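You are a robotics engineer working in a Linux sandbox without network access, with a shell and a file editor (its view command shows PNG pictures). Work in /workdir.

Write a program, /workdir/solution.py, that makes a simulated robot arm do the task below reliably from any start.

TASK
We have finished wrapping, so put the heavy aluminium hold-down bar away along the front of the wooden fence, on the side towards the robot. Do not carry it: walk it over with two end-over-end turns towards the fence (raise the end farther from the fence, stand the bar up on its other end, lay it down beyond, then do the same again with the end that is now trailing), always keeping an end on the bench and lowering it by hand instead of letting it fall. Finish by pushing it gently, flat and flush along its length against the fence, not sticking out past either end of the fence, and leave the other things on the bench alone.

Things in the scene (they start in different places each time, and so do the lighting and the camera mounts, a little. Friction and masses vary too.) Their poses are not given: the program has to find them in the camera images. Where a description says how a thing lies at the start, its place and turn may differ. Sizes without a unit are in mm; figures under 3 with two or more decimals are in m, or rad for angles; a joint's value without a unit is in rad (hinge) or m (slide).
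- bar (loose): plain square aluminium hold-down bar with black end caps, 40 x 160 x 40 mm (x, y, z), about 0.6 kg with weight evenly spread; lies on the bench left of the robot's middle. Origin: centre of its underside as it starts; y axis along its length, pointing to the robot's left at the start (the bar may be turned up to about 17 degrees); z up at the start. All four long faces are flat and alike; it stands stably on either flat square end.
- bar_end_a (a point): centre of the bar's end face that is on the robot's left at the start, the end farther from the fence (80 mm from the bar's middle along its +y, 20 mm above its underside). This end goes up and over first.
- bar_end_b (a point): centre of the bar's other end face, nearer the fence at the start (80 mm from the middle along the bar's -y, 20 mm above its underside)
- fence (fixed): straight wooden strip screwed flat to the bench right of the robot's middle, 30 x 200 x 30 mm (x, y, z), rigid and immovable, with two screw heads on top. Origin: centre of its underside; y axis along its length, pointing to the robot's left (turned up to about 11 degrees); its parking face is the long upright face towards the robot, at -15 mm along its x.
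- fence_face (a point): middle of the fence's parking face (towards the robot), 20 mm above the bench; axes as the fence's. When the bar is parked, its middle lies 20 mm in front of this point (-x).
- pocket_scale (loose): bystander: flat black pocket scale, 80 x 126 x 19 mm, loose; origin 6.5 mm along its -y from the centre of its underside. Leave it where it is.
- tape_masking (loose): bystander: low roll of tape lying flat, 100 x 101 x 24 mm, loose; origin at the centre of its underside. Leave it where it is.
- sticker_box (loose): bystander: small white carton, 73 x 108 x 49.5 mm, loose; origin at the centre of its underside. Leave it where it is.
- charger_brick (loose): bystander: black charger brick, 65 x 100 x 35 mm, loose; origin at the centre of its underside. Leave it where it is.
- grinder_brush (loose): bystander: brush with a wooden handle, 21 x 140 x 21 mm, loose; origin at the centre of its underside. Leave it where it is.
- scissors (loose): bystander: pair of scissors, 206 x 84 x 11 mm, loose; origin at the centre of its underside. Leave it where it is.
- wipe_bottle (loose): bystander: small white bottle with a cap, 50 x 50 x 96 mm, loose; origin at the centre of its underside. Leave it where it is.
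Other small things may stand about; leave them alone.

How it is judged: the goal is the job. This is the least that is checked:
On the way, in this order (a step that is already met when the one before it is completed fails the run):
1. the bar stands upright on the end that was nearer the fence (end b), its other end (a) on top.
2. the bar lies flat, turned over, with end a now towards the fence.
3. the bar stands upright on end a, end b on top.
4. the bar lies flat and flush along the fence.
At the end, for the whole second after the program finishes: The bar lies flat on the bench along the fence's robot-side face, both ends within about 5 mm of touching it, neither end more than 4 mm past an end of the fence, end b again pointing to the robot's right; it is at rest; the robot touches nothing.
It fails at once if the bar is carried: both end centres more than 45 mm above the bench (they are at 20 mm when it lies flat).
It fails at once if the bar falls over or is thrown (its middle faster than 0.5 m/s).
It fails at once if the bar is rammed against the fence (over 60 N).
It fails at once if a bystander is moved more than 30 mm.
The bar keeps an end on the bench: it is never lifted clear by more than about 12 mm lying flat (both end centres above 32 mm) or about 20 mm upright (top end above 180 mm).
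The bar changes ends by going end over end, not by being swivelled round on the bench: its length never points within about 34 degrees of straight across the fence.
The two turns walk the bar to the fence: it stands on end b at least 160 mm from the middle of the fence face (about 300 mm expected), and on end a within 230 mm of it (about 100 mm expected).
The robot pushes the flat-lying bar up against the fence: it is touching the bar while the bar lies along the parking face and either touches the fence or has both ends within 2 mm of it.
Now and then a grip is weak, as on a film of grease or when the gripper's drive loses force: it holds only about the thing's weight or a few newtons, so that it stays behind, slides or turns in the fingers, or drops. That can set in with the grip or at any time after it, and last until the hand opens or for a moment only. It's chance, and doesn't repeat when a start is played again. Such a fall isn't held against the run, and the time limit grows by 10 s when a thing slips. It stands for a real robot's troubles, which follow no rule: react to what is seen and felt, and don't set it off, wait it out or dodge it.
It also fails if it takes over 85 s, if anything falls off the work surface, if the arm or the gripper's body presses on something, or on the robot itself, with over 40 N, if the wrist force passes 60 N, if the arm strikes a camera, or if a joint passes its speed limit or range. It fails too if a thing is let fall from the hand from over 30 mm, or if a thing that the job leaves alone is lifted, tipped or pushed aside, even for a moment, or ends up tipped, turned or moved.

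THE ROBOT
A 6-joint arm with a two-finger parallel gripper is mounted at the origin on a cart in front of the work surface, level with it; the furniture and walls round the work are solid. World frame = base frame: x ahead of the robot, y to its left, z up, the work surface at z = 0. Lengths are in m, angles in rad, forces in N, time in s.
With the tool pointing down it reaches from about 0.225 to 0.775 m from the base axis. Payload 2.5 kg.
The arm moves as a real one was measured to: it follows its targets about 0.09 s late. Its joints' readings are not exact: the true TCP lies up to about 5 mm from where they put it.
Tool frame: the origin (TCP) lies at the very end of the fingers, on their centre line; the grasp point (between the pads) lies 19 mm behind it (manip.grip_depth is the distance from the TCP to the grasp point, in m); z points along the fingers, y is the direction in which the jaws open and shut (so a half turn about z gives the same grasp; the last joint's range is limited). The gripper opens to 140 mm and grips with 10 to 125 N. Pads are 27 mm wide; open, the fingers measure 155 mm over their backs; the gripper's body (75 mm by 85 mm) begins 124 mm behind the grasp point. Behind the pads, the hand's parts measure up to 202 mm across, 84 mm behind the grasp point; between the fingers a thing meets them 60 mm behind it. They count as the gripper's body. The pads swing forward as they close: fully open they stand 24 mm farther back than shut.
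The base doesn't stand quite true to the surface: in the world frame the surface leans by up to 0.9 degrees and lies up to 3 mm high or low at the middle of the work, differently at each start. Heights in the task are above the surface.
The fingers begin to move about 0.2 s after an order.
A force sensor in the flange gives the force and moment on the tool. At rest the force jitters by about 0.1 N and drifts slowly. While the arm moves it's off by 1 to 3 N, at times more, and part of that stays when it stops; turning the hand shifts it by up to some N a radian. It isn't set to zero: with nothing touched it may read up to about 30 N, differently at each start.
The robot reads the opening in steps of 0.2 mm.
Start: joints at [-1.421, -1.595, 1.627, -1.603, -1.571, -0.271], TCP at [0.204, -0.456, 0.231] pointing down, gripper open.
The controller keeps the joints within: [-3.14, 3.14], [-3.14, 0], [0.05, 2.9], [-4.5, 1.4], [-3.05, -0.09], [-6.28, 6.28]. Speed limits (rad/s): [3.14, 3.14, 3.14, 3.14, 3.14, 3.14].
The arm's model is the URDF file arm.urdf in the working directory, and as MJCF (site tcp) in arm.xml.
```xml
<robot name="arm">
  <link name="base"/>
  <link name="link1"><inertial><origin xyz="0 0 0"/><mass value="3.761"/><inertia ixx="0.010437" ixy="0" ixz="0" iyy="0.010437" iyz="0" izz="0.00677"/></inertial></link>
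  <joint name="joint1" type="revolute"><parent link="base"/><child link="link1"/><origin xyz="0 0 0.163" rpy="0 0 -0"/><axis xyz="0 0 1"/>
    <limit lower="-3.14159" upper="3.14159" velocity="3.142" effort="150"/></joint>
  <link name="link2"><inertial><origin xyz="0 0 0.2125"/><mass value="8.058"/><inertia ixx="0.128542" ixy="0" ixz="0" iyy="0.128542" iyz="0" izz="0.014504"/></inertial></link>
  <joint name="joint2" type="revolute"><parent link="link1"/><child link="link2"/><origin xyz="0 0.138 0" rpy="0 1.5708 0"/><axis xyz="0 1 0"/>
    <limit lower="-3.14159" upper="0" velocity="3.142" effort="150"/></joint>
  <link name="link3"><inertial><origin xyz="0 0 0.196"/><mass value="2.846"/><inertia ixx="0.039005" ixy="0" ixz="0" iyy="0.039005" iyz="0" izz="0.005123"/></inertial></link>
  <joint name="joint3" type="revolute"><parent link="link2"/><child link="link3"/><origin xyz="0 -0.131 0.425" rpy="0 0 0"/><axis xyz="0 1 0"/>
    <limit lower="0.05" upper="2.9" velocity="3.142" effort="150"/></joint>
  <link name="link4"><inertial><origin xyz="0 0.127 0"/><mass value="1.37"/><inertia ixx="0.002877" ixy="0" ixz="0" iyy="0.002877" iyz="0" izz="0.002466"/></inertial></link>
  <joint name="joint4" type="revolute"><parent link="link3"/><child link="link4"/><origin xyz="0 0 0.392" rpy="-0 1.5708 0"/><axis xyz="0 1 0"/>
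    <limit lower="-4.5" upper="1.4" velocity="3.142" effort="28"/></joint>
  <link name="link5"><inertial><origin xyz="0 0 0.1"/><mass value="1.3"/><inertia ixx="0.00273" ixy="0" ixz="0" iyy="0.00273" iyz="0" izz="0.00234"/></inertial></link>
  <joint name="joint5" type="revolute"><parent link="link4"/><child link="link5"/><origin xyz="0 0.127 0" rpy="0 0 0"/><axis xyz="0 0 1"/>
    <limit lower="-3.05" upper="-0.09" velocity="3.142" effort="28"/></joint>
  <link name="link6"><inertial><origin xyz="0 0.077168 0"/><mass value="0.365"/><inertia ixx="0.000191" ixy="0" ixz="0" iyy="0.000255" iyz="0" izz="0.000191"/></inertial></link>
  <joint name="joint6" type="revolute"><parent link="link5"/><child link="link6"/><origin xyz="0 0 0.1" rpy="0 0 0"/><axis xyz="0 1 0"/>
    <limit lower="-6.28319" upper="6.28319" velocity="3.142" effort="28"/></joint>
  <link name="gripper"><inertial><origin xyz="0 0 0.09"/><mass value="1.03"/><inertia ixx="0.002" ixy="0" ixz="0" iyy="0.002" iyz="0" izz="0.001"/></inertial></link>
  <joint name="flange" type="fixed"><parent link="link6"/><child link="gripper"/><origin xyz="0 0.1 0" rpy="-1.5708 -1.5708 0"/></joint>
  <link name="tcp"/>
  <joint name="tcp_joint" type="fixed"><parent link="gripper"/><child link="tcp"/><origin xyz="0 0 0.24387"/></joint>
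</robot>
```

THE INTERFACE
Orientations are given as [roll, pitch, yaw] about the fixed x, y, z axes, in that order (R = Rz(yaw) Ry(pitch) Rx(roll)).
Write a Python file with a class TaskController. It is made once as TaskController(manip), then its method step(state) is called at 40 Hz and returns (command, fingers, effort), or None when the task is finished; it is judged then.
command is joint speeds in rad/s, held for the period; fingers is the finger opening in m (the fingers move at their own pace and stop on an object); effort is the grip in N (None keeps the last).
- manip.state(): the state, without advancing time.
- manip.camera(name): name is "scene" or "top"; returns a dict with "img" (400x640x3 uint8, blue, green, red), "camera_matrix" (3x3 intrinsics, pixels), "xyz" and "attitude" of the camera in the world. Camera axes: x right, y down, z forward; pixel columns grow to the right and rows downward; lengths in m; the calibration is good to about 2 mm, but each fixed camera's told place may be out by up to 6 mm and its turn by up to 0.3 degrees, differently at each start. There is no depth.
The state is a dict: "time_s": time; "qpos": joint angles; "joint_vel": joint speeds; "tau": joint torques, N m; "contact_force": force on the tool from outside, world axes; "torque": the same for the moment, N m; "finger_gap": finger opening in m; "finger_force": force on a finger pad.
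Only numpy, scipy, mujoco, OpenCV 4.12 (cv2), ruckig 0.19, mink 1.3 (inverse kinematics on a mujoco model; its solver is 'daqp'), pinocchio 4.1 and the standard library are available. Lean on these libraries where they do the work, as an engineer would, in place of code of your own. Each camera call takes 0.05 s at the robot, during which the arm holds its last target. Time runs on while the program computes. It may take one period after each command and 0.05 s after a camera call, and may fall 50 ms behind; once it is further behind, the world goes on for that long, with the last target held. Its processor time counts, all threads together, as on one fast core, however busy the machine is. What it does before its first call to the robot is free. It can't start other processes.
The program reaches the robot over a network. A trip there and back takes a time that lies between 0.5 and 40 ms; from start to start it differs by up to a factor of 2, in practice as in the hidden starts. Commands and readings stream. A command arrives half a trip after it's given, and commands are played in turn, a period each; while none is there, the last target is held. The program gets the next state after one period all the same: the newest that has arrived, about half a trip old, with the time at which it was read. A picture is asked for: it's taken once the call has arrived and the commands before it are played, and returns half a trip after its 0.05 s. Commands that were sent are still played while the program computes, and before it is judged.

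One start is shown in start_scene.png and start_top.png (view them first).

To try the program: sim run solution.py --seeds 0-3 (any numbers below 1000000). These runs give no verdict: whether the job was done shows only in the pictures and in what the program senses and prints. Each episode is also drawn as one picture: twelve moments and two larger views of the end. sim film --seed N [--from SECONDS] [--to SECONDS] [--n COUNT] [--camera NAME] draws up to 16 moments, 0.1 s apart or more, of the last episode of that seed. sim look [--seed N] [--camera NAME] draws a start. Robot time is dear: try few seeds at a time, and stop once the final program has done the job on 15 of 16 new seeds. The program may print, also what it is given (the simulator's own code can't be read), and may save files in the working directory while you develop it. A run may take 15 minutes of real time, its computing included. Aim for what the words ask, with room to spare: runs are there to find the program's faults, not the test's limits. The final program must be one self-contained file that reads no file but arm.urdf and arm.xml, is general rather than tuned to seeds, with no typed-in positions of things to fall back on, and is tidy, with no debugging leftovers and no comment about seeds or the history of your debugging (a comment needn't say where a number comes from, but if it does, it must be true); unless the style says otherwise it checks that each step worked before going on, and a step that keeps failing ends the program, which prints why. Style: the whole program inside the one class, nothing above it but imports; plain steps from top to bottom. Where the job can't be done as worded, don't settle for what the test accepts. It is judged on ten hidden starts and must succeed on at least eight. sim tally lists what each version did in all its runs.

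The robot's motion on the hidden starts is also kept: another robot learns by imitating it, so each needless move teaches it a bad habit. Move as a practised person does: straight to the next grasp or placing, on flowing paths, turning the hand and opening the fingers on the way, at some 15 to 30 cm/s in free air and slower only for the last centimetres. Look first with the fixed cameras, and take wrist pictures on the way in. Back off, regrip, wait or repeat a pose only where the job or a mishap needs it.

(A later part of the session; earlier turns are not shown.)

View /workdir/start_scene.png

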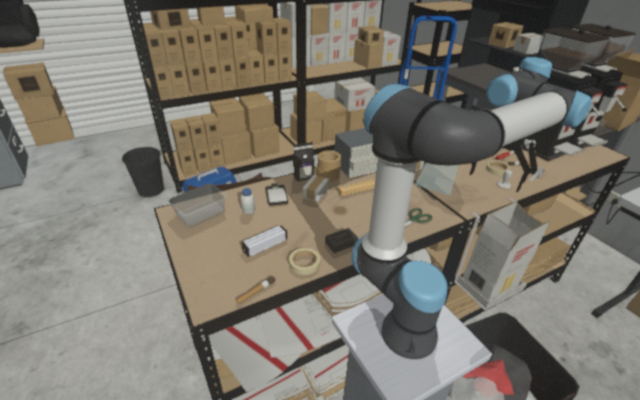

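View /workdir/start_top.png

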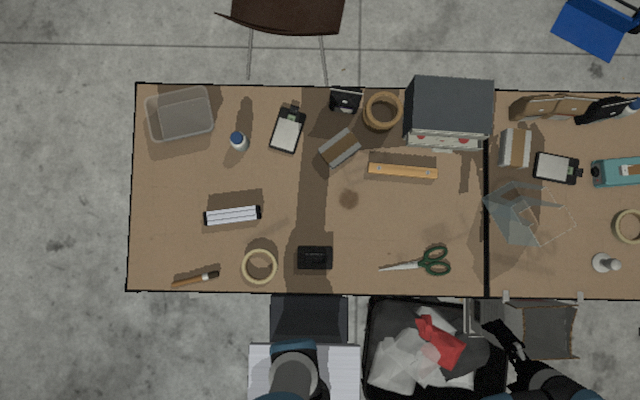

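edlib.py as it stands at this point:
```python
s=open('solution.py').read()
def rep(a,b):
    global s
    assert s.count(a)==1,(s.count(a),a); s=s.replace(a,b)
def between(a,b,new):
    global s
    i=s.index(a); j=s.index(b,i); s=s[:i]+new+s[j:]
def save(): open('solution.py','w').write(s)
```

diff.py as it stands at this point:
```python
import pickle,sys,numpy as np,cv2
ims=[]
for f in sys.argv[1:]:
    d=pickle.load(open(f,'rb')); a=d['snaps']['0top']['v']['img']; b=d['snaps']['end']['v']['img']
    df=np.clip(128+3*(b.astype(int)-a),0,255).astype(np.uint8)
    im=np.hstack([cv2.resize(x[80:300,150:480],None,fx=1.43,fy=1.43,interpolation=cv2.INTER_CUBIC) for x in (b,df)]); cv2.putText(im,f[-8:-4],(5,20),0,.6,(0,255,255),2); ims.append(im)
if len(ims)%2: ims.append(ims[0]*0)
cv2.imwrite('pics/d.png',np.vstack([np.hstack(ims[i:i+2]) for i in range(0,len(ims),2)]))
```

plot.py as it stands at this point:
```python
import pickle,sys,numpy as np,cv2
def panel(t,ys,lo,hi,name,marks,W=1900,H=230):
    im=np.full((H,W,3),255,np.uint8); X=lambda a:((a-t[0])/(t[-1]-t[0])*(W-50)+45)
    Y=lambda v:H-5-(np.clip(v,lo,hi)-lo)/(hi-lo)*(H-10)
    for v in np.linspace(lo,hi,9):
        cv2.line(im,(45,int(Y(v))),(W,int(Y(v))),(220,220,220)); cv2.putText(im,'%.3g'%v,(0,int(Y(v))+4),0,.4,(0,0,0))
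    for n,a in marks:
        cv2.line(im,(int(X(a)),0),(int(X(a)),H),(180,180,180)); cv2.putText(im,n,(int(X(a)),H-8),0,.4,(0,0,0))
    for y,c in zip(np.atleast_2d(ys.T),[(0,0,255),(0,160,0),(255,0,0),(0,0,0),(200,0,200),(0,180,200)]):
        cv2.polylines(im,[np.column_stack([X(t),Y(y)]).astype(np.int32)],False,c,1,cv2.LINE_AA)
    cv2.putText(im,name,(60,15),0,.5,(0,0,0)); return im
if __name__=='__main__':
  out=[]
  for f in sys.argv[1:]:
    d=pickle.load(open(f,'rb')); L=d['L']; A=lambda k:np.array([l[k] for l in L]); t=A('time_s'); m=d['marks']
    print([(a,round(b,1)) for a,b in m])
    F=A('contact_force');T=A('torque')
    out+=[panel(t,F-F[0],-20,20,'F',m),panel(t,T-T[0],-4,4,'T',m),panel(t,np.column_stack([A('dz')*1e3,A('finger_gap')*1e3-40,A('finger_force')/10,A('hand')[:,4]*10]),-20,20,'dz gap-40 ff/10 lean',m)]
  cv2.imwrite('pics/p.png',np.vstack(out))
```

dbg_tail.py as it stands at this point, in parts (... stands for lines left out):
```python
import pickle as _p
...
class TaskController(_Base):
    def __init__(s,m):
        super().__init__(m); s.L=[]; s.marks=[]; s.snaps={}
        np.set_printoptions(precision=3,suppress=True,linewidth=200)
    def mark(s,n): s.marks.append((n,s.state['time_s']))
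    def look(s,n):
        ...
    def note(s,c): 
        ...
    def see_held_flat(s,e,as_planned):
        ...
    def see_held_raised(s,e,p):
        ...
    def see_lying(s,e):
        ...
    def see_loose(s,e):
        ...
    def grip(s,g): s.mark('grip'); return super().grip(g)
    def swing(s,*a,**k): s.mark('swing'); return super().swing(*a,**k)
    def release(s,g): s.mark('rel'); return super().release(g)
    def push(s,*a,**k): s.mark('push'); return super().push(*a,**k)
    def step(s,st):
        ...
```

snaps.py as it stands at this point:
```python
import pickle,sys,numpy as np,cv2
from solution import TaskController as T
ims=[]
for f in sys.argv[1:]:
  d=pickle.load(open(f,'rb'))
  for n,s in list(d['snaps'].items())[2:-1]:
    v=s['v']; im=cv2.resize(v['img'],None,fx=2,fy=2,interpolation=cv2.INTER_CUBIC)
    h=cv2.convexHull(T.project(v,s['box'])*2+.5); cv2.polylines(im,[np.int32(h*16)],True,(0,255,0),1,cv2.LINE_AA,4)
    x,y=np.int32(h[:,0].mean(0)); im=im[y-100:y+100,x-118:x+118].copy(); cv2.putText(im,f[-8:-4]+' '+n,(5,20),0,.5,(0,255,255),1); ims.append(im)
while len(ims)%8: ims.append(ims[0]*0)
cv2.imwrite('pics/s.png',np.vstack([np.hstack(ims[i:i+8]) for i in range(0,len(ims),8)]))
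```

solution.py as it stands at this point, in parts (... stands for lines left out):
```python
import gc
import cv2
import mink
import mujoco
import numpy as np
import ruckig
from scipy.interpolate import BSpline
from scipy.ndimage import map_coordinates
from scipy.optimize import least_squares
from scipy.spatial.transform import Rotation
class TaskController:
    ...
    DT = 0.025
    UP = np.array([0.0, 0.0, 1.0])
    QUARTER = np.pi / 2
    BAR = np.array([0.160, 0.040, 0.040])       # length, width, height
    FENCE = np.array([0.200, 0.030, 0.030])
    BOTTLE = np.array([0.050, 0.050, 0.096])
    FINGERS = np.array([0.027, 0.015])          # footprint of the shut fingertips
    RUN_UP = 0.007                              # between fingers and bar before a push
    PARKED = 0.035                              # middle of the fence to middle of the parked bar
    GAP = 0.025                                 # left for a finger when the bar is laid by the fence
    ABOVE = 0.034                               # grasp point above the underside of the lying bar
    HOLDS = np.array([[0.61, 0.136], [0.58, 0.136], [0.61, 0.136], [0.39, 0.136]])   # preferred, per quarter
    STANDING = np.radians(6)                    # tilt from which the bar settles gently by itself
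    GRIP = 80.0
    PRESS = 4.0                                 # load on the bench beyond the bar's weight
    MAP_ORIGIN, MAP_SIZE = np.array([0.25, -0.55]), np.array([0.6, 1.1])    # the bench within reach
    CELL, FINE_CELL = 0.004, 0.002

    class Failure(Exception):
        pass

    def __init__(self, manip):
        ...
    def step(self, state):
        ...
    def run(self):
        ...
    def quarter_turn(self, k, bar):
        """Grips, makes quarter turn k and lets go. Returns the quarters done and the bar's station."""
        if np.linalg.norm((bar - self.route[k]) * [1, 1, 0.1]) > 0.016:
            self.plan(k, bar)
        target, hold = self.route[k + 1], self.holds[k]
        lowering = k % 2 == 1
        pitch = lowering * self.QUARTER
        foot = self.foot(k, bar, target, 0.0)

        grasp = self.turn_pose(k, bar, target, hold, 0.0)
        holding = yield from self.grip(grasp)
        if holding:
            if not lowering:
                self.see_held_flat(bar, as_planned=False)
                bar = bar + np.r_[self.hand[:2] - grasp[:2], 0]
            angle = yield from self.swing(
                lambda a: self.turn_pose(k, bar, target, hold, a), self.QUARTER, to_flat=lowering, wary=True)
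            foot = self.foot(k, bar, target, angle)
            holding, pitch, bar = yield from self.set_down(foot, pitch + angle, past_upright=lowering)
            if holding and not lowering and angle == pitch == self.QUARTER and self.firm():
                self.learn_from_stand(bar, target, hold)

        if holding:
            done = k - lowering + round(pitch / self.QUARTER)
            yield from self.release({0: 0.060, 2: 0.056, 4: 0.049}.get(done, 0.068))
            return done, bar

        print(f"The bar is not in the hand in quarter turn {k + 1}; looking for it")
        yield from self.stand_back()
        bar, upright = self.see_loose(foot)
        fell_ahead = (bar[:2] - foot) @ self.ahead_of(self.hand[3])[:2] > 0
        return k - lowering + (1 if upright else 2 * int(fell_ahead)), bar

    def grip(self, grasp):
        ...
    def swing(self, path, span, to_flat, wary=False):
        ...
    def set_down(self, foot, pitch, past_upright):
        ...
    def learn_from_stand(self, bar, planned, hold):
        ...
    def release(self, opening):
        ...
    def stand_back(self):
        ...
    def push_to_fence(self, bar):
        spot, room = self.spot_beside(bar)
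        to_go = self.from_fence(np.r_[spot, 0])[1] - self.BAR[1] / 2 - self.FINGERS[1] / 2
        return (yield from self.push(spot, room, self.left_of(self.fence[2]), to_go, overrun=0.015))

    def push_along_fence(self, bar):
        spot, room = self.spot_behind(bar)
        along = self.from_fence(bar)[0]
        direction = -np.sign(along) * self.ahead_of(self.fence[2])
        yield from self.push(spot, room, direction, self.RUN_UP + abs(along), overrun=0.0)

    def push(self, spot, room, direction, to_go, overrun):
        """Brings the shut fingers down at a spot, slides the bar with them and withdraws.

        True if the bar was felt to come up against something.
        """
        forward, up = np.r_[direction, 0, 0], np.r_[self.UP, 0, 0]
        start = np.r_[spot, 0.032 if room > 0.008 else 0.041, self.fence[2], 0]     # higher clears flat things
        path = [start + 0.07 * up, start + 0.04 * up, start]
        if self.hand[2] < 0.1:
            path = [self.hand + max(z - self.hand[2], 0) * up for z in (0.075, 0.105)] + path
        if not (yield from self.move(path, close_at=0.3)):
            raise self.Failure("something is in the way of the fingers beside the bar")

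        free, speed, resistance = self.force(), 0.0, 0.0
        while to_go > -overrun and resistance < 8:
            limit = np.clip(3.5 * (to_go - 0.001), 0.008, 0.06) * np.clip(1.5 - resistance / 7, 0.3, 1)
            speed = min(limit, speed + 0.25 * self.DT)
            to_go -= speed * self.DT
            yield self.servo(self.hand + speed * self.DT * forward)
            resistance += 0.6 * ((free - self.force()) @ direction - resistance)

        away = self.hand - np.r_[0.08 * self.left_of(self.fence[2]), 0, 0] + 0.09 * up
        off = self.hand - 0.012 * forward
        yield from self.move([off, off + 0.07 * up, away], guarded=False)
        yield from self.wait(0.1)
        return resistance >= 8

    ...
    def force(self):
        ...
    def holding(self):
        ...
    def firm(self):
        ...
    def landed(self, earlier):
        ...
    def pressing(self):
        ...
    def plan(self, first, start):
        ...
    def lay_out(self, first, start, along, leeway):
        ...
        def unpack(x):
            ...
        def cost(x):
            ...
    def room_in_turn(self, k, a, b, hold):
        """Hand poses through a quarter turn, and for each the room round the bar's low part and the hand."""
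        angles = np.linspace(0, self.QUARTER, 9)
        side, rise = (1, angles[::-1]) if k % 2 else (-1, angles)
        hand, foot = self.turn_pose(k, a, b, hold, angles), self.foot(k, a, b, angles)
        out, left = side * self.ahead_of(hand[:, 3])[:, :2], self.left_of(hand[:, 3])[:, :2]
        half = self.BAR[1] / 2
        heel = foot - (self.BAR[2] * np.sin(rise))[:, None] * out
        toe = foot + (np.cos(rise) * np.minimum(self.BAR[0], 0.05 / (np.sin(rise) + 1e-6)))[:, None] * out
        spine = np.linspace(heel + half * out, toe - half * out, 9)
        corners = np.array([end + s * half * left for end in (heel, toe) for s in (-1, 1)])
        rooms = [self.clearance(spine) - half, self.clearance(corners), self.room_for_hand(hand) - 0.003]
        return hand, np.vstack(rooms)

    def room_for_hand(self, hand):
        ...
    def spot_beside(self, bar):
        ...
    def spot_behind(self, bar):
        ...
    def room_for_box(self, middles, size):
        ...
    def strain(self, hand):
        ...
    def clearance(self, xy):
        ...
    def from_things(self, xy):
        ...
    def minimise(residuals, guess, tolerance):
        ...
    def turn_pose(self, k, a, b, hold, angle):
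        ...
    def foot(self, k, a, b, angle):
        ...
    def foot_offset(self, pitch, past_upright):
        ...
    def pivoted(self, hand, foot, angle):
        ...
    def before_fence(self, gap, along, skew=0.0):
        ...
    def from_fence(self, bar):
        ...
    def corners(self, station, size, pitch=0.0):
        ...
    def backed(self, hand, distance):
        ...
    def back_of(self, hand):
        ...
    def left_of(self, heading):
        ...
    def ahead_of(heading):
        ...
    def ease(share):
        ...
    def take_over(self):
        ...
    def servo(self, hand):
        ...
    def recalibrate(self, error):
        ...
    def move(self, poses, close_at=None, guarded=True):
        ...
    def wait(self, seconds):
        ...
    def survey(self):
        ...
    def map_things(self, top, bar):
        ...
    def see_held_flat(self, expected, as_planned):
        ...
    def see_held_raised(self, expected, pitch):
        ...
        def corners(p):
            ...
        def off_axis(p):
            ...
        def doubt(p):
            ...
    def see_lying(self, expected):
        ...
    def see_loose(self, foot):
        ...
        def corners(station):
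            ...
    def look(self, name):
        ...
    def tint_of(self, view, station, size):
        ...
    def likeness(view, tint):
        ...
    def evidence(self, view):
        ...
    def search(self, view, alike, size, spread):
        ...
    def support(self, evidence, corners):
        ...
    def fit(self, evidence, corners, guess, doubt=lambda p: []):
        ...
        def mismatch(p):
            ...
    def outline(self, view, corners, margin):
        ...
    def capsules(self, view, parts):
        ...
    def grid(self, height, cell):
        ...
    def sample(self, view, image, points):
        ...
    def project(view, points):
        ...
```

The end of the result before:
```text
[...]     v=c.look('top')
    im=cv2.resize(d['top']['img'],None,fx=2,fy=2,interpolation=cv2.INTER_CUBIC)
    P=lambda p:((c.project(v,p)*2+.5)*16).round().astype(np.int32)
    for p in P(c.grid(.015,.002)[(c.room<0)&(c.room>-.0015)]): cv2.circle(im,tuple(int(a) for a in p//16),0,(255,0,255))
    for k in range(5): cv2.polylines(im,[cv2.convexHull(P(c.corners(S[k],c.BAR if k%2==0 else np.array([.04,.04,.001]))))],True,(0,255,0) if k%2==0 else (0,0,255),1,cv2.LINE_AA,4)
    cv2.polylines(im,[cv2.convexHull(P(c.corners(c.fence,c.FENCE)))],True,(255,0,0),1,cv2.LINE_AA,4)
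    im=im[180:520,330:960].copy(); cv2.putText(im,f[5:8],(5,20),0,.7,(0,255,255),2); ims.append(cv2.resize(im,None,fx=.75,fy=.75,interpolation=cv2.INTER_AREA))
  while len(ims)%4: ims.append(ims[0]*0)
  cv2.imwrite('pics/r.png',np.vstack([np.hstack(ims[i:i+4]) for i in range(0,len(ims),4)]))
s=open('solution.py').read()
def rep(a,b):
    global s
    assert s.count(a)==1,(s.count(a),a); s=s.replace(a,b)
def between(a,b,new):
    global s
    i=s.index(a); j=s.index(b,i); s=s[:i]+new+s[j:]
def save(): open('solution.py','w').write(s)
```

```bash
cd /workdir && cat > e.py <<'EOF'
from edlib import *
rep('''        spot, room = self.spot_beside(bar)
        to_go = self.from_fence(np.r_[spot, 0])[1] - self.BAR[1] / 2 - self.FINGERS[1] / 2
        return (yield from self.push(spot, room, self.left_of(self.fence[2]), to_go, overrun=0.015))
''','''        spot, room = self.spot_beside(bar)
        along, gap, _ = self.from_fence(np.r_[spot, 0])
        to_go = gap - self.BAR[1] / 2 - self.FINGERS[1] / 2
        # Pushed off its middle, the bar meets the fence with one end and takes more force to swing flush.
        lever = 1 - abs(along - self.from_fence(bar)[0]) / 0.1
        return (yield from self.push(spot, room, self.left_of(self.fence[2]), to_go, 0.015, self.SHOVE / lever))
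''')
rep("self.RUN_UP + abs(along), overrun=0.0)","self.RUN_UP + abs(along), 0.0, self.SHOVE)")
rep("to_go, overrun):","to_go, overrun, most):")
rep("True if the bar was felt to come up against something.","True if the force reached `most` before the fingers had gone `overrun` beyond `to_go`.")
rep("and resistance < 8:","and resistance < most:")
rep("1.5 - resistance / 7,","1.5 - 1.15 * resistance / most,")
rep("return resistance >= 8","return resistance >= most")
rep("    MAP_ORIGIN,","    SHOVE = 8.0                                 # force at which a push on the bar's middle ends\n    MAP_ORIGIN,")
save()
EOF
python e.py
python - <<'EOF'
s=open('/workdir/dbg_tail.py').read()
s=s.replace("    def mark(s,n)","""    def run(s):
        try: yield from super().run()
        except s.Failure as e: print('Stopped',e)
        print('done at %.1f'%s.state['time_s'])
        yield from s.move([s.hand+[0,0,.1,0,0],np.r_[.204,-.456,.25,s.hand[3],0]],guarded=False); yield from s.wait(.2)
    def mark(s,n)""")
open('/workdir/dbg_tail.py','w').write(s)
EOF
rm logs/*; cat solution.py dbg_tail.py > dbg.py && sim run dbg.py --seeds 100,35,232,231 2>&1 | tail -80; python diff.py logs/*
```

View /workdir/pics/d.png

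```text
seed 100: ran (31.21 s, 1.43 s of it while the program computed)
  peaks (forces smoothed over 0.04 s; joint_speed as a share of its limit): {'wrist_N': 24.21, 'joint_speed': 0.55}
  printed:
    5.6 flat [2.2 4.2] shift [-1.3  0.4  0. ] z 34.0
    7.8 raised [ -1.  -10.2] pitch 91.0 exp 90.0 z 122.9
    13.4 flat [-4.9 -0.5] shift [ 4.6 10.2 -1.1] z 33.6
    15.4 flat [0.3 1.3] shift [ 4.1 10.2 -1.1] z 34.0
    17.6 raised [ 0.  -0.2] pitch 87.6 exp 90.0 z 136.1
    23.0 flat [-0.9 -2.2] shift [ 5.2 12.5 -1. ] z 36.5
    27.6 lying [-4.7  0.5 -0.1]
    Parked: widest gap 0.7 mm, -4.7 mm off the fence's middle
    done at 27.6
    /workdir/logs/f6089.pkl
seed 35: ran (30.79 s, 1.72 s of it while the program computed)
  peaks (forces smoothed over 0.04 s; joint_speed as a share of its limit): {'wrist_N': 22.9, 'joint_speed': 0.55}
  printed:
    5.5 flat [-1.7  0.6] shift [1.6 0.4 0. ] z 34.0
    7.7 raised [ 0.2 -3.6] pitch 91.4 exp 90.0 z 138.0
    13.4 flat [-1.9  0.7] shift [4.1 0.3 2.2] z 32.5
    15.4 flat [0.6 3.2] shift [3.6 0.4 2.2] z 34.0
    17.6 raised [0.  1.2] pitch 89.3 exp 90.0 z 132.2
    22.9 flat [-1.2  1.8] shift [ 5.3 -0.5  0.3] z 35.7
    27.2 lying [-4.   1.3 -0.4]
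    Parked: widest gap 1.8 mm, -4.0 mm off the fence's middle
    done at 27.2
    /workdir/logs/f4935.pkl
seed 232: ran (30.92 s, 1.9 s of it while the program computed)
  peaks (forces smoothed over 0.04 s; joint_speed as a share of its limit): {'wrist_N': 13.61, 'joint_speed': 0.54}
  printed:
    5.6 flat [-2.8  1.3] shift [ 3.7 -0.5  0. ] z 34.0
    7.8 raised [0.  0.1] pitch 90.2 exp 90.0 z 132.8
    13.4 flat [-2.1 -0.7] shift [ 6.9  1.4 -1.3] z 34.1
    15.4 flat [0.1 0.1] shift [ 5.7  1.5 -1.3] z 34.0
    17.6 raised [-0.  -0.4] pitch 87.7 exp 90.0 z 137.9
    23.0 flat [-2.5 -0.3] shift [ 8.5  1.1 -0.4] z 37.1
    27.2 lying [-0.  -0.2  0. ]
    Parked: widest gap -0.2 mm, -0.0 mm off the fence's middle
    done at 27.2
    /workdir/logs/f5928.pkl
seed 231: ran (31.97 s, 0.47 s of it while the program computed)
  peaks (forces smoothed over 0.04 s; joint_speed as a share of its limit): {'wrist_N': 13.57, 'joint_speed': 0.54}
  printed:
    4.4 flat [ 6.3 -1.7] shift [-9.7  1.1  0. ] z 34.0
    The grip gives way 11 degrees into a swing
    5.2 raised [0.4 7.4] pitch 0.0 exp 13.5 z 59.7
    6.5 flat [-1.1 -0.5] shift [-9.6  1.1  0. ] z 34.0
    8.7 raised [-0.3 -5.7] pitch 90.5 exp 90.0 z 133.5
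    14.2 flat [-2.9 -1.1] shift [-6.4  5.4  1.3] z 34.2
    16.2 flat [0.8 1.9] shift [-7.6  5.5  1.3] z 34.0
    18.4 raised [-0.1 -1. ] pitch 89.0 exp 90.0 z 136.6
    23.8 flat [-1.9 -1. ] shift [-5.3  6.6  1.9] z 36.4
    28.1 lying [-1.5  0.5 -0.1]
    Parked: widest gap 0.7 mm, -1.5 mm off the fence's middle
    done at 28.1
    /workdir/logs/f6432.pkl
seed 35 drawn, picture: /workdir/pics/film_136_35.png
seed 100 drawn, picture: /workdir/pics/film_136_100.png
seed 231 drawn, picture: /workdir/pics/film_136_231.png
seed 232 drawn, picture: /workdir/pics/film_136_232.png
4 run
```

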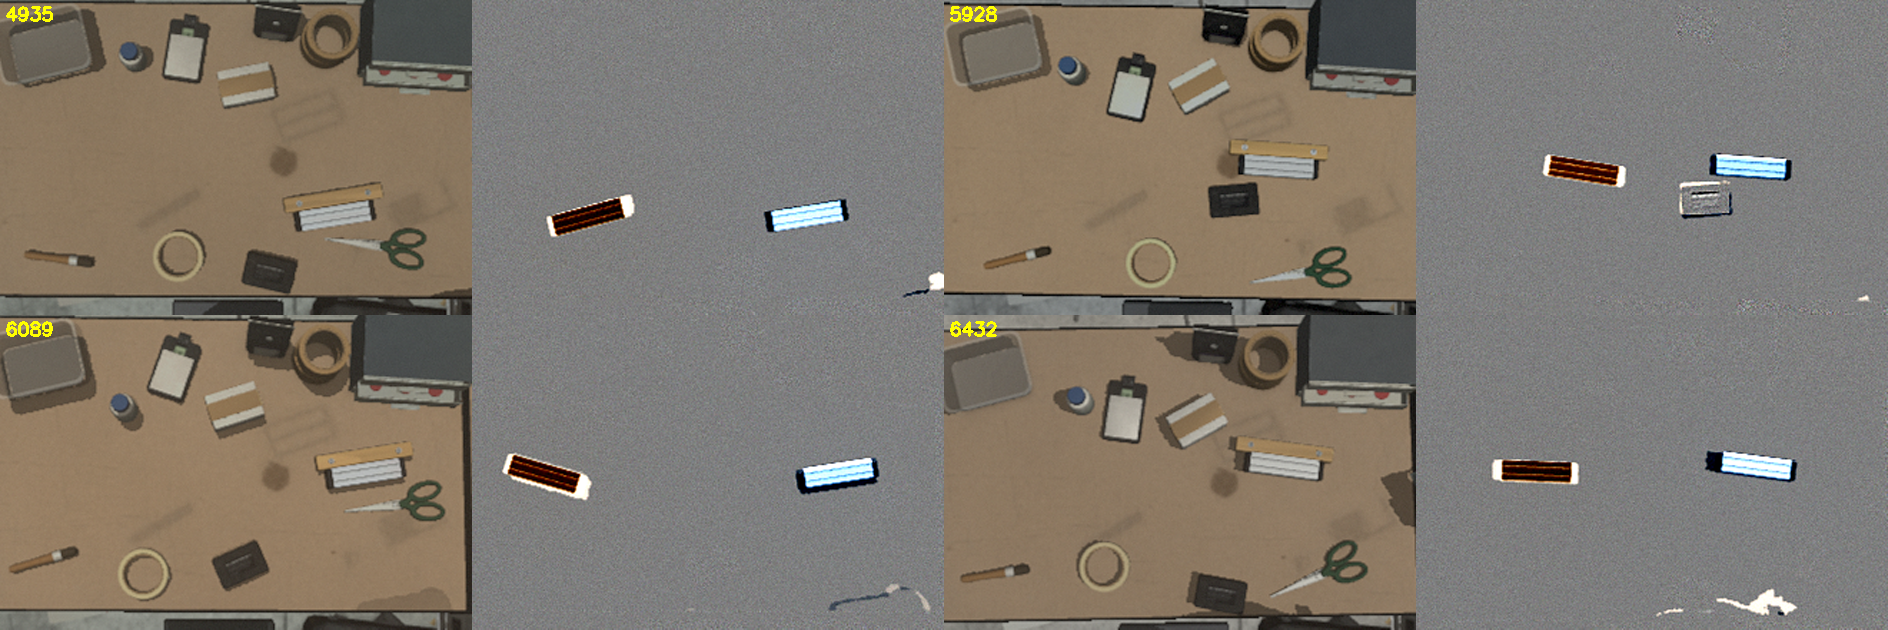

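```bash
cd /workdir && cat > t.py <<'EOF'
import pickle,numpy as np,cv2
from solution import TaskController as T
d=pickle.load(open('logs/f5928.pkl','rb'))
print(d['route'].round(3),d['fence'],[(a,round(b,1)) for a,b in d['marks']])
ims=[]
for k,s in d['snaps'].items():
    if 'scene' in k: continue
    im=cv2.resize(s['v']['img'][160:250,290:430],None,fx=4.5,fy=4.5,interpolation=cv2.INTER_CUBIC)
    im=np.clip(im*1.5,0,255).astype(np.uint8)
    cv2.putText(im,k+(' %.1f'%s['st']['time_s'] if 'st' in s else ''),(5,20),0,.7,(0,255,255),2); 
    for x in range(0,im.shape[1],90): cv2.line(im,(x,0),(x,999),(0,255,0))
    for x in range(0,im.shape[0],90): cv2.line(im,(0,x),(999,x),(0,255,0))
    ims.append(im)
while len(ims)%3: ims.append(ims[0]*0)
cv2.imwrite('pics/s.png',np.vstack([np.hstack(ims[i:i+3]) for i in range(0,len(ims),3)]))
EOF
python t.py; python plot.py logs/f5928.pkl; sim film --seed 232 --from 16 --to 26.5 --n 16 --camera top
```

View /workdir/pics/s.png

```text
[[ 0.545  0.123 -1.714]
 [ 0.548  0.052 -1.611]
 [ 0.561 -0.02  -1.593]
 [ 0.555 -0.12  -1.626]
 [ 0.546 -0.214 -1.716]] [ 0.5927788 -0.2150378 -1.6234674] [('grip', 0.0), ('swing', 5.6), ('rel', 7.8), ('grip', 8.1), ('swing', 10.1), ('rel', 13.4), ('grip', 13.7), ('swing', 15.4), ('rel', 17.6), ('grip', 17.9), ('swing', 20.0), ('rel', 23.0), ('push', 23.3)]
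[('grip', 0.0), ('swing', 5.6), ('rel', 7.8), ('grip', 8.1), ('swing', 10.1), ('rel', 13.4), ('grip', 13.7), ('swing', 15.4), ('rel', 17.6), ('grip', 17.9), ('swing', 20.0), ('rel', 23.0), ('push', 23.3)]
picture: /workdir/pics/part_1_232.png
```

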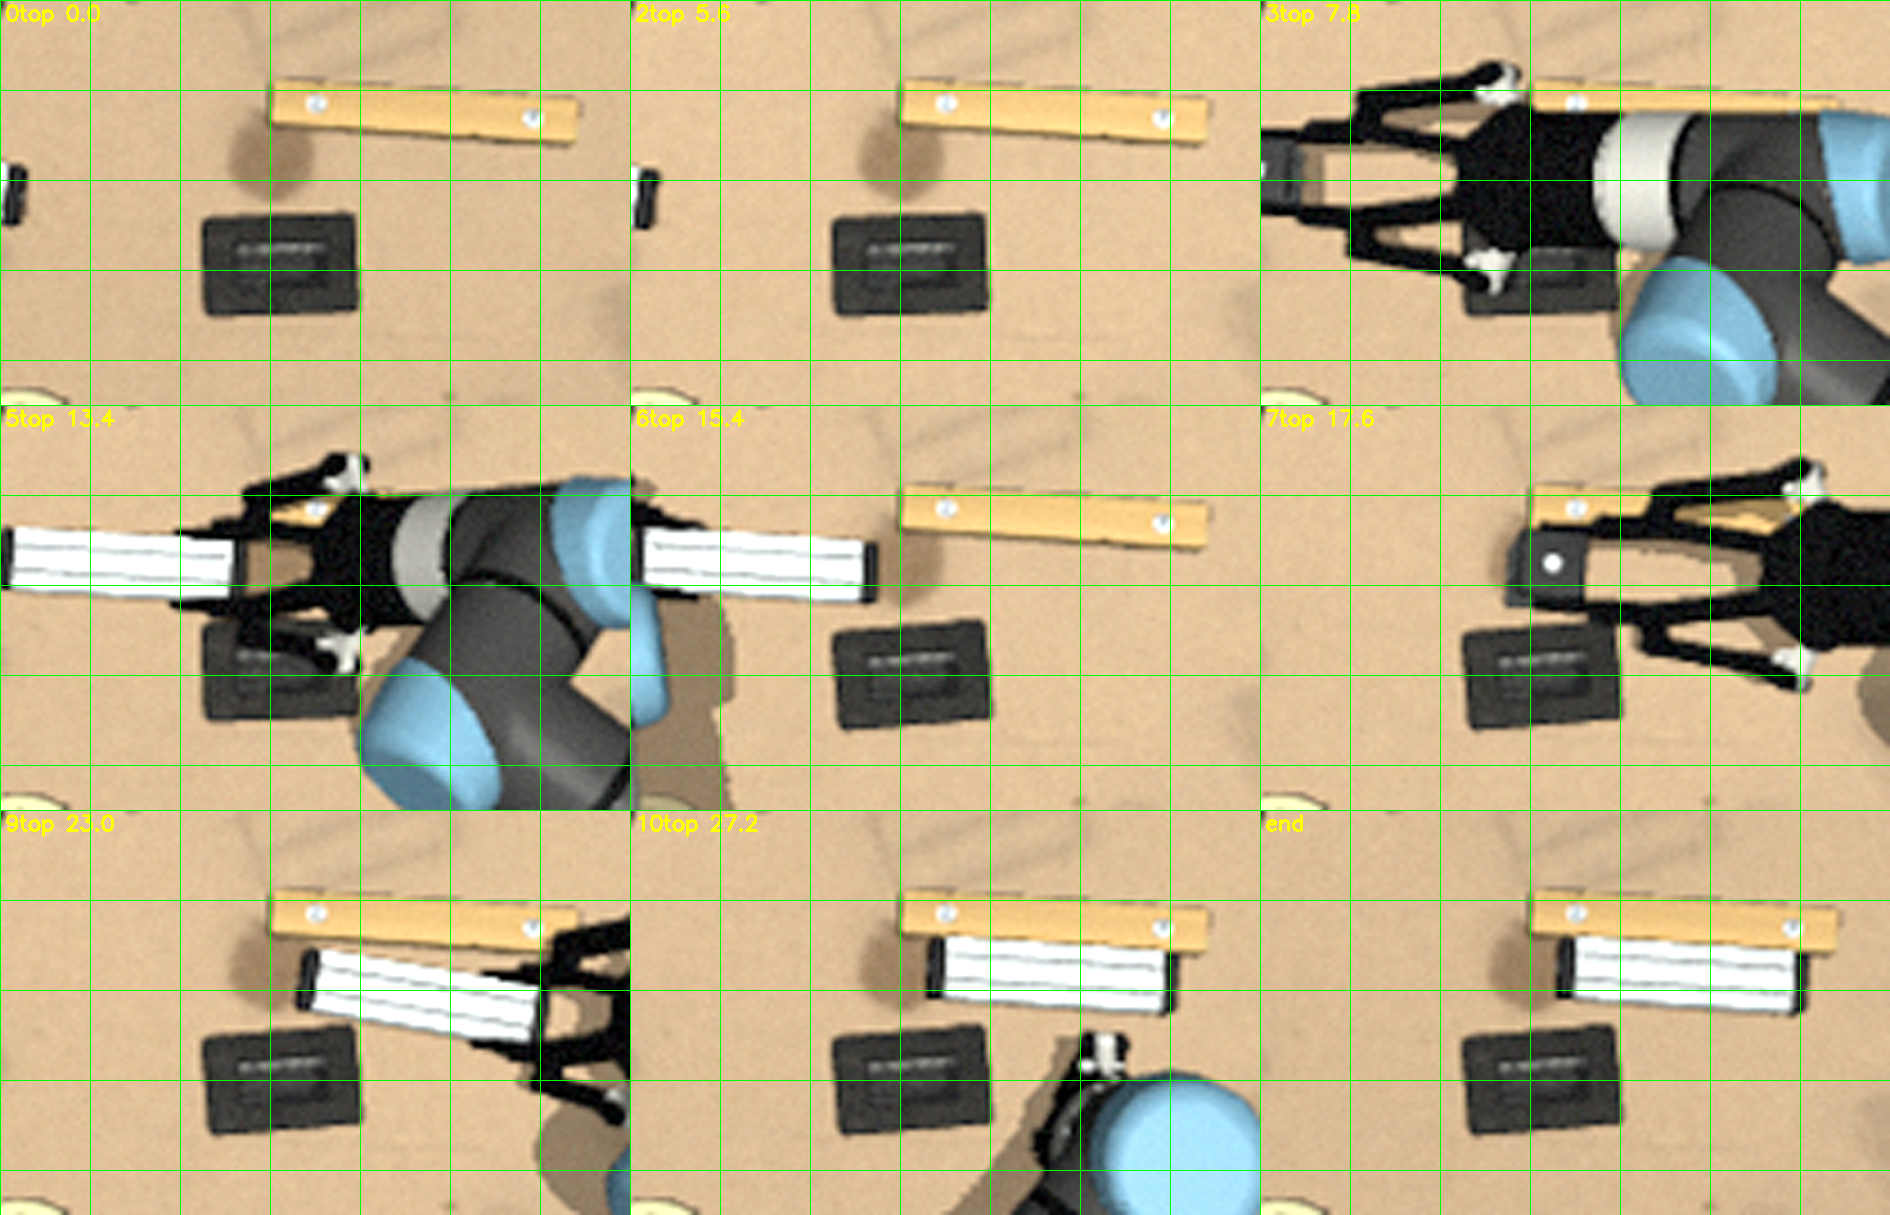

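```bash
cd /workdir && cat > t.py <<'EOF'
import pickle,numpy as np,cv2
from solution import TaskController as T
np.set_printoptions(precision=1,suppress=True,linewidth=200)
d=pickle.load(open('logs/f5928.pkl','rb'))
for l in d['L']:
    if 12.9<l['time_s']<14.3: print('%.2f'%l['time_s'],l['hand']*[1e3,1e3,1e3,57,57],np.array(l['contact_force']),'%.1f %.1f'%(l['finger_gap']*1e3,l['finger_force']))
class M:
    grip_depth=.0188
    def camera(s,n): return d['snaps']['0top' if n=='top' else '1scene']['v']
c=T(M()); c.state=d['L'][0]; c.take_over(); bar=c.survey(); c.plan(0,bar); S,H=c.route,c.holds
print(H*[57,1e3])
for k in range(4):
    h,r=c.room_in_turn(k,S[k],S[k+1],H[k]); print(k,r[:13].min(0)*1e3,r[13:].min(0)*1e3)
EOF
python t.py; sim film --seed 232 --from 13.2 --to 14.3 --n 12
```

```text
12.92 [559.9 -71.9  36.4 -90.8  31.1] [15.5  2.7 -0.1] 37.2 79.9
12.94 [559.9 -72.   36.1 -90.8  31.2] [15.2  2.9 -0.9] 37.2 79.9
12.97 [559.9 -72.   35.9 -90.8  31.3] [14.9  3.2 -0.7] 37.2 79.9
12.99 [559.9 -72.1  35.7 -90.8  31.4] [15.3  2.8 -0.3] 37.2 79.9
13.02 [559.9 -72.1  35.5 -90.8  31.5] [15.3  2.7 -0.3] 37.2 79.9
13.04 [559.9 -72.2  35.2 -90.8  31.6] [15.7  2.3  0.2] 37.2 79.9
13.07 [559.9 -72.2  35.  -90.8  31.7] [15.5  2.1 -0.3] 37.2 79.9
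13.09 [560.  -72.3  34.8 -90.8  31.8] [15.2  2.4 -0.4] 37.2 79.9
13.12 [560.  -72.4  34.6 -90.8  31.8] [15.5  3.  -0. ] 37.2 79.9
13.14 [560.  -72.4  34.4 -90.8  31.9] [14.9  2.7 -0.2] 37.2 79.9
13.17 [560.  -72.5  34.1 -90.8  32. ] [14.8  2.4 -0.1] 37.2 79.9
13.19 [560.  -72.5  33.9 -90.8  32.1] [15.4  2.4 -0.2] 37.2 79.9
13.22 [560.  -72.6  33.7 -90.8  32.2] [15.2  2.2  0. ] 37.2 79.9
13.24 [560.  -72.6  33.5 -90.8  32.3] [14.8  2.6 -0.2] 37.2 79.9
13.27 [560.  -72.6  33.5 -90.8  32.3] [14.2  1.3  4.7] 37.2 80.5
13.29 [560.  -72.6  33.7 -90.8  32.3] [12.3  2.  10.4] 37.2 80.9
13.32 [560.  -72.6  33.8 -90.8  32.3] [11.6  2.9 12.3] 37.2 81.1
13.34 [560.  -72.6  33.9 -90.8  32.3] [12.7  4.  10.8] 37.2 81.0
13.37 [560.  -72.6  34.1 -90.8  32.3] [12.7  4.3  9. ] 37.2 80.7
13.39 [556.9 -73.3  34.1 -90.8  32.3] [13.5  4.4  6.7] 37.2 80.5
13.47 [556.9 -73.3  34.1 -90.8  32.3] [14.5  4.6  3. ] 37.2 80.1
13.49 [556.9 -73.3  34.1 -90.8  32.3] [14.5  4.5  2.9] 37.2 80.1
13.52 [556.9 -73.3  34.1 -90.8  32.3] [14.3  4.3  2.9] 37.2 80.1
13.54 [556.9 -73.3  34.1 -90.8  32.3] [14.6  4.1  2.4] 37.2 80.1
13.57 [556.9 -73.3  34.1 -90.8  32.3] [14.6  4.1  2.7] 37.2 80.1
13.59 [556.9 -73.3  34.1 -90.8  32.3] [14.7  4.2  2.6] 37.2 80.1
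13.62 [556.9 -73.3  34.1 -90.8  32.3] [14.7  4.4  2.6] 37.2 80.1
13.64 [556.9 -73.3  34.1 -90.8  32.3] [14.6  3.9  2.5] 37.2 80.1
13.67 [556.9 -73.3  34.1 -90.8  32.3] [16.   4.  -3.3] 41.4 0.0
13.69 [556.9 -73.3  34.1 -90.8  32.3] [15.8  3.8 -3. ] 47.2 0.0
13.72 [556.9 -73.3  34.1 -90.8  32.3] [16.7  3.4 -2.9] 53.3 0.1
13.74 [556.8 -73.4  34.3 -90.8  32.3] [16.1  4.  -2.9] 55.5 0.0
13.77 [556.8 -73.6  34.5 -90.8  32.3] [16.  4. -3.] 55.9 0.0
13.79 [556.8 -73.9  35.  -90.8  32.3] [15.6  4.  -2.7] 56.1 0.0
13.82 [556.8 -74.3  35.7 -90.8  32.3] [16.1  4.2 -2.5] 56.1 0.0
13.84 [556.8 -74.8  36.7 -90.8  32.3] [15.6  4.3 -2.2] 56.1 0.0
13.87 [556.8 -75.5  38.1 -90.8  32.2] [15.5  4.5 -2.6] 56.1 0.0
13.89 [556.8 -76.3  39.8 -90.8  32.1] [15.2  4.5 -3.2] 56.1 0.0
13.92 [556.8 -77.1  42.  -90.8  31.9] [15.5  4.9 -3.5] 56.1 0.0
13.94 [556.8 -77.8  44.5 -90.8  31.5] [15.6  4.7 -4.6] 56.1 0.0
13.97 [556.8 -78.3  47.3 -90.8  31. ] [16.1  4.5 -4.6] 56.1 0.0
13.99 [556.8 -78.3  50.3 -90.9  30.4] [16.4  3.1 -4.4] 56.1 0.0
14.02 [556.9 -77.8  53.3 -90.9  29.5] [16.   2.6 -5. ] 56.1 0.0
14.04 [556.9 -76.8  56.2 -90.9  28.4] [16.8  2.3 -4.8] 56.1 0.0
14.07 [557.  -75.3  58.9 -90.9  27.2] [15.9  2.5 -4.2] 56.1 0.0
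14.09 [557.1 -73.3  61.5 -90.9  25.8] [16.1  2.6 -5.1] 56.1 0.0
14.12 [557.2 -70.9  63.9 -91.   24.3] [16.3  2.3 -3.4] 56.1 0.0
14.14 [557.4 -68.   66.  -91.   22.7] [15.6  2.6 -3. ] 56.1 0.0
14.17 [557.5 -64.9  68.  -91.   20.9] [15.6  3.8 -3.1] 56.1 0.0
14.19 [557.7 -61.4  69.8 -91.   19.1] [16.1  3.1 -2.6] 56.1 0.0
14.22 [557.8 -57.8  71.4 -91.1  17.3] [15.4  2.8 -3.3] 56.1 0.0
14.24 [558.  -53.9  72.7 -91.1  15.4] [15.4  2.7 -3.7] 56.1 0.0
14.27 [558.2 -49.9  73.9 -91.1  13.4] [14.   1.8 -3.8] 56.1 0.0
14.29 [558.3 -45.8  74.9 -91.2  11.5] [15.1  2.5 -2.8] 56.1 0.0
[[ 34.8 136. ]
 [ 33.1 133. ]
 [ 34.8 136. ]
 [ 22.2 136.7]]
0 [88.  87.3 85.9 83.9 81.8 80.5 79.5 80.  80.4] [ 83.   81.9  93.2 111.2 123.7 131.2 137.1 139.  137. ]
1 [80.4 80.5 80.8 71.3 60.7 44.7 16.3 13.2 14.3] [120.5 137.8 127.3  96.8  67.   39.9  16.2   6.6   5.4]
2 [14.3  9.3  6.9  7.6  8.5  9.2  9.2  9.   8.9] [56.6 59.4 77.5 80.1 76.4 68.5 68.9 68.8 63.2]
3 [8.9 8.3 5.9 5.9 4.6 4.9 5.4 6.1 6.3] [65.5 67.9 65.6 57.7 52.9 38.5 19.1  6.1  6.7]
picture: /workdir/pics/part_2_232.png
```

```bash
cd /workdir && python audit.py > a0.txt; cat > e.py <<'EOF'
from edlib import *
rep("self.release({0: 0.060, 2: 0.056, 4: 0.049}.get(done, 0.068))","self.release(self.OPENINGS[done])")
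rep("    STANDING =","    OPENINGS = (0.060, 0.068, 0.054, 0.068, 0.049)      # to let go, by the number of quarters done\n    STANDING =")
rep('''        rooms = [self.clearance(spine) - half, self.clearance(corners), self.room_for_hand(hand) - 0.003]
''','''        spread = np.where(rise == 0, self.OPENINGS[k + k % 2] / 2 - half, 0.003)    # the fingers open by the flat bar
        rooms = [self.clearance(spine) - half, self.clearance(corners), self.room_for_hand(hand) - spread - 0.002]
''')
save()
EOF
cp solution.py prev.py; python e.py; sed -i 's|half, 0.003)    # the fingers open by the flat bar|half, 0.001)    # the fingers open by the flat bar|' solution.py; python audit.py > a1.txt; cut -c1-150 a0.txt; echo; cut -c1-200 a1.txt
```

View /workdir/pics/r.png

```text
c14 [ 0.45  0.26 -1.84] [ 0.5  -0.17 -1.63] bar 4 hand 10 push 65 off -0 last 70 agk [ 1. 15. -7.] 1 [[35, 136], [33, 136], [35, 136], [22, 136]]
c16 [ 0.51  0.09 -1.65] [ 0.48 -0.28 -1.53] bar 9 hand 6 push 8 off -0 last 13 agk [-74.  19.   2.] 1 [[35, 136], [33, 136], [35, 136], [22, 132]]
c23 [ 0.63  0.21 -1.49] [ 0.66 -0.26 -1.44] bar 21 hand 7 push 143 off -0 last 117 agk [-1. 25. -2.] 1 [[40, 143], [33, 136], [35, 136], [22, 136]]
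c35 [ 0.45  0.22 -1.3 ] [ 0.49 -0.22 -1.41] bar 8 hand 6 push 13 off -55 last 12 agk [-0. 14. -3.] 1 [[35, 136], [33, 136], [35, 136], [22, 138]]
c36 [ 0.62  0.14 -1.51] [ 0.5  -0.13 -1.62] bar 5 hand 6 push 14 off 20 last 14 agk [-0. 13. -4.] 1 [[35, 136], [33, 136], [35, 136], [22, 137]]
c37 [ 0.57  0.28 -1.85] [ 0.61 -0.31 -1.41] bar 7 hand 8 push 10 off -60 last 21 agk [-4. 18. -4.] 1 [[35, 136], [33, 136], [35, 136], [22, 134]]
c53 [ 0.58  0.2  -1.36] [ 0.5  -0.29 -1.54] bar 16 hand 7 push 25 off -0 last 45 agk [-1. 20. -1.] 1 [[35, 136], [33, 136], [35, 136], [22, 136]]
c66 [ 0.47  0.31 -1.69] [ 0.5  -0.29 -1.63] bar 13 hand 11 push 13 off -0 last 20 agk [-75.  22.  -0.] 1 [[35, 136], [33, 136], [35, 136], [22, 136]]
c70 [ 0.55  0.12 -1.71] [ 0.59 -0.22 -1.62] bar 5 hand 5 push 22 off -0 last 25 agk [ 2. 12. -5.] 1 [[35, 136], [33, 133], [35, 136], [22, 137]]
c82 [ 0.48  0.14 -1.48] [ 0.53 -0.28 -1.71] bar 17 hand 13 push 40 off -0 last 52 agk [-22.  25.  -1.] 1 [[35, 136], [33, 136], [35, 136], [22, 136]]

c14 [ 0.45  0.26 -1.84] [ 0.5  -0.17 -1.63] bar 5 hand 8 push 66 off -0 last 70 agk [ 1. 16. -7.] 1 [[35, 136], [33, 136], [35, 136], [22, 137]]
c16 [ 0.51  0.09 -1.65] [ 0.48 -0.28 -1.53] bar 7 hand 5 push 7 off -0 last 13 agk [-75.  20.   0.] 1 [[35, 136], [33, 136], [35, 136], [22, 129]]
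c23 [ 0.63  0.21 -1.49] [ 0.66 -0.26 -1.44] bar 21 hand 5 push 144 off -0 last 117 agk [-1. 26. -3.] 1 [[42, 144], [33, 136], [35, 136], [22, 136]]
c34 [ 0.46  0.23 -1.48] [ 0.5  -0.12 -1.41] bar 15 hand 9 push 13 off -0 last 40 agk [-0. 26. -3.] 1 [[35, 136], [33, 134], [35, 136], [22, 136]]
c35 [ 0.45  0.22 -1.3 ] [ 0.49 -0.22 -1.41] bar 8 hand 4 push 13 off -55 last 12 agk [ 0. 14. -3.] 1 [[35, 136], [33, 136], [35, 136], [22, 140]]
c36 [ 0.62  0.14 -1.51] [ 0.5  -0.13 -1.62] bar 4 hand 4 push 13 off 20 last 14 agk [-0. 13. -5.] 1 [[35, 136], [33, 135], [35, 136], [22, 138]]
c37 [ 0.57  0.28 -1.85] [ 0.61 -0.31 -1.41] bar 7 hand 6 push 10 off -60 last 21 agk [-4. 18. -3.] 1 [[35, 136], [33, 136], [35, 136], [22, 133]]
c53 [ 0.58  0.2  -1.36] [ 0.5  -0.29 -1.54] bar 14 hand 14 push 19 off -0 last 45 agk [-73.  23.  -5.] 1 [[35, 136], [33, 136], [35, 136], [22, 136]]
c56 [ 0.63  0.26 -1.49] [ 0.67 -0.25 -1.72] bar 17 hand 8 push 154 off -0 last 122 agk [-1. 33.  3.] 1 [[35, 136], [33, 137], [35, 136], [22, 136]]
c66 [ 0.47  0.31 -1.69] [ 0.5  -0.29 -1.63] bar 14 hand 8 push 13 off -0 last 20 agk [-75.  22.  -0.] 1 [[35, 136], [33, 136], [35, 136], [22, 136]]
c70 [ 0.55  0.12 -1.71] [ 0.59 -0.22 -1.62] bar 4 hand 3 push 22 off -0 last 25 agk [ 2. 13. -6.] 1 [[35, 136], [33, 128], [35, 136], [22, 137]]
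c82 [ 0.48  0.14 -1.48] [ 0.53 -0.28 -1.71] bar 19 hand 11 push 41 off -0 last 52 agk [-24.  26.  -1.] 1 [[35, 136], [33, 136], [35, 136], [22, 136]]
```

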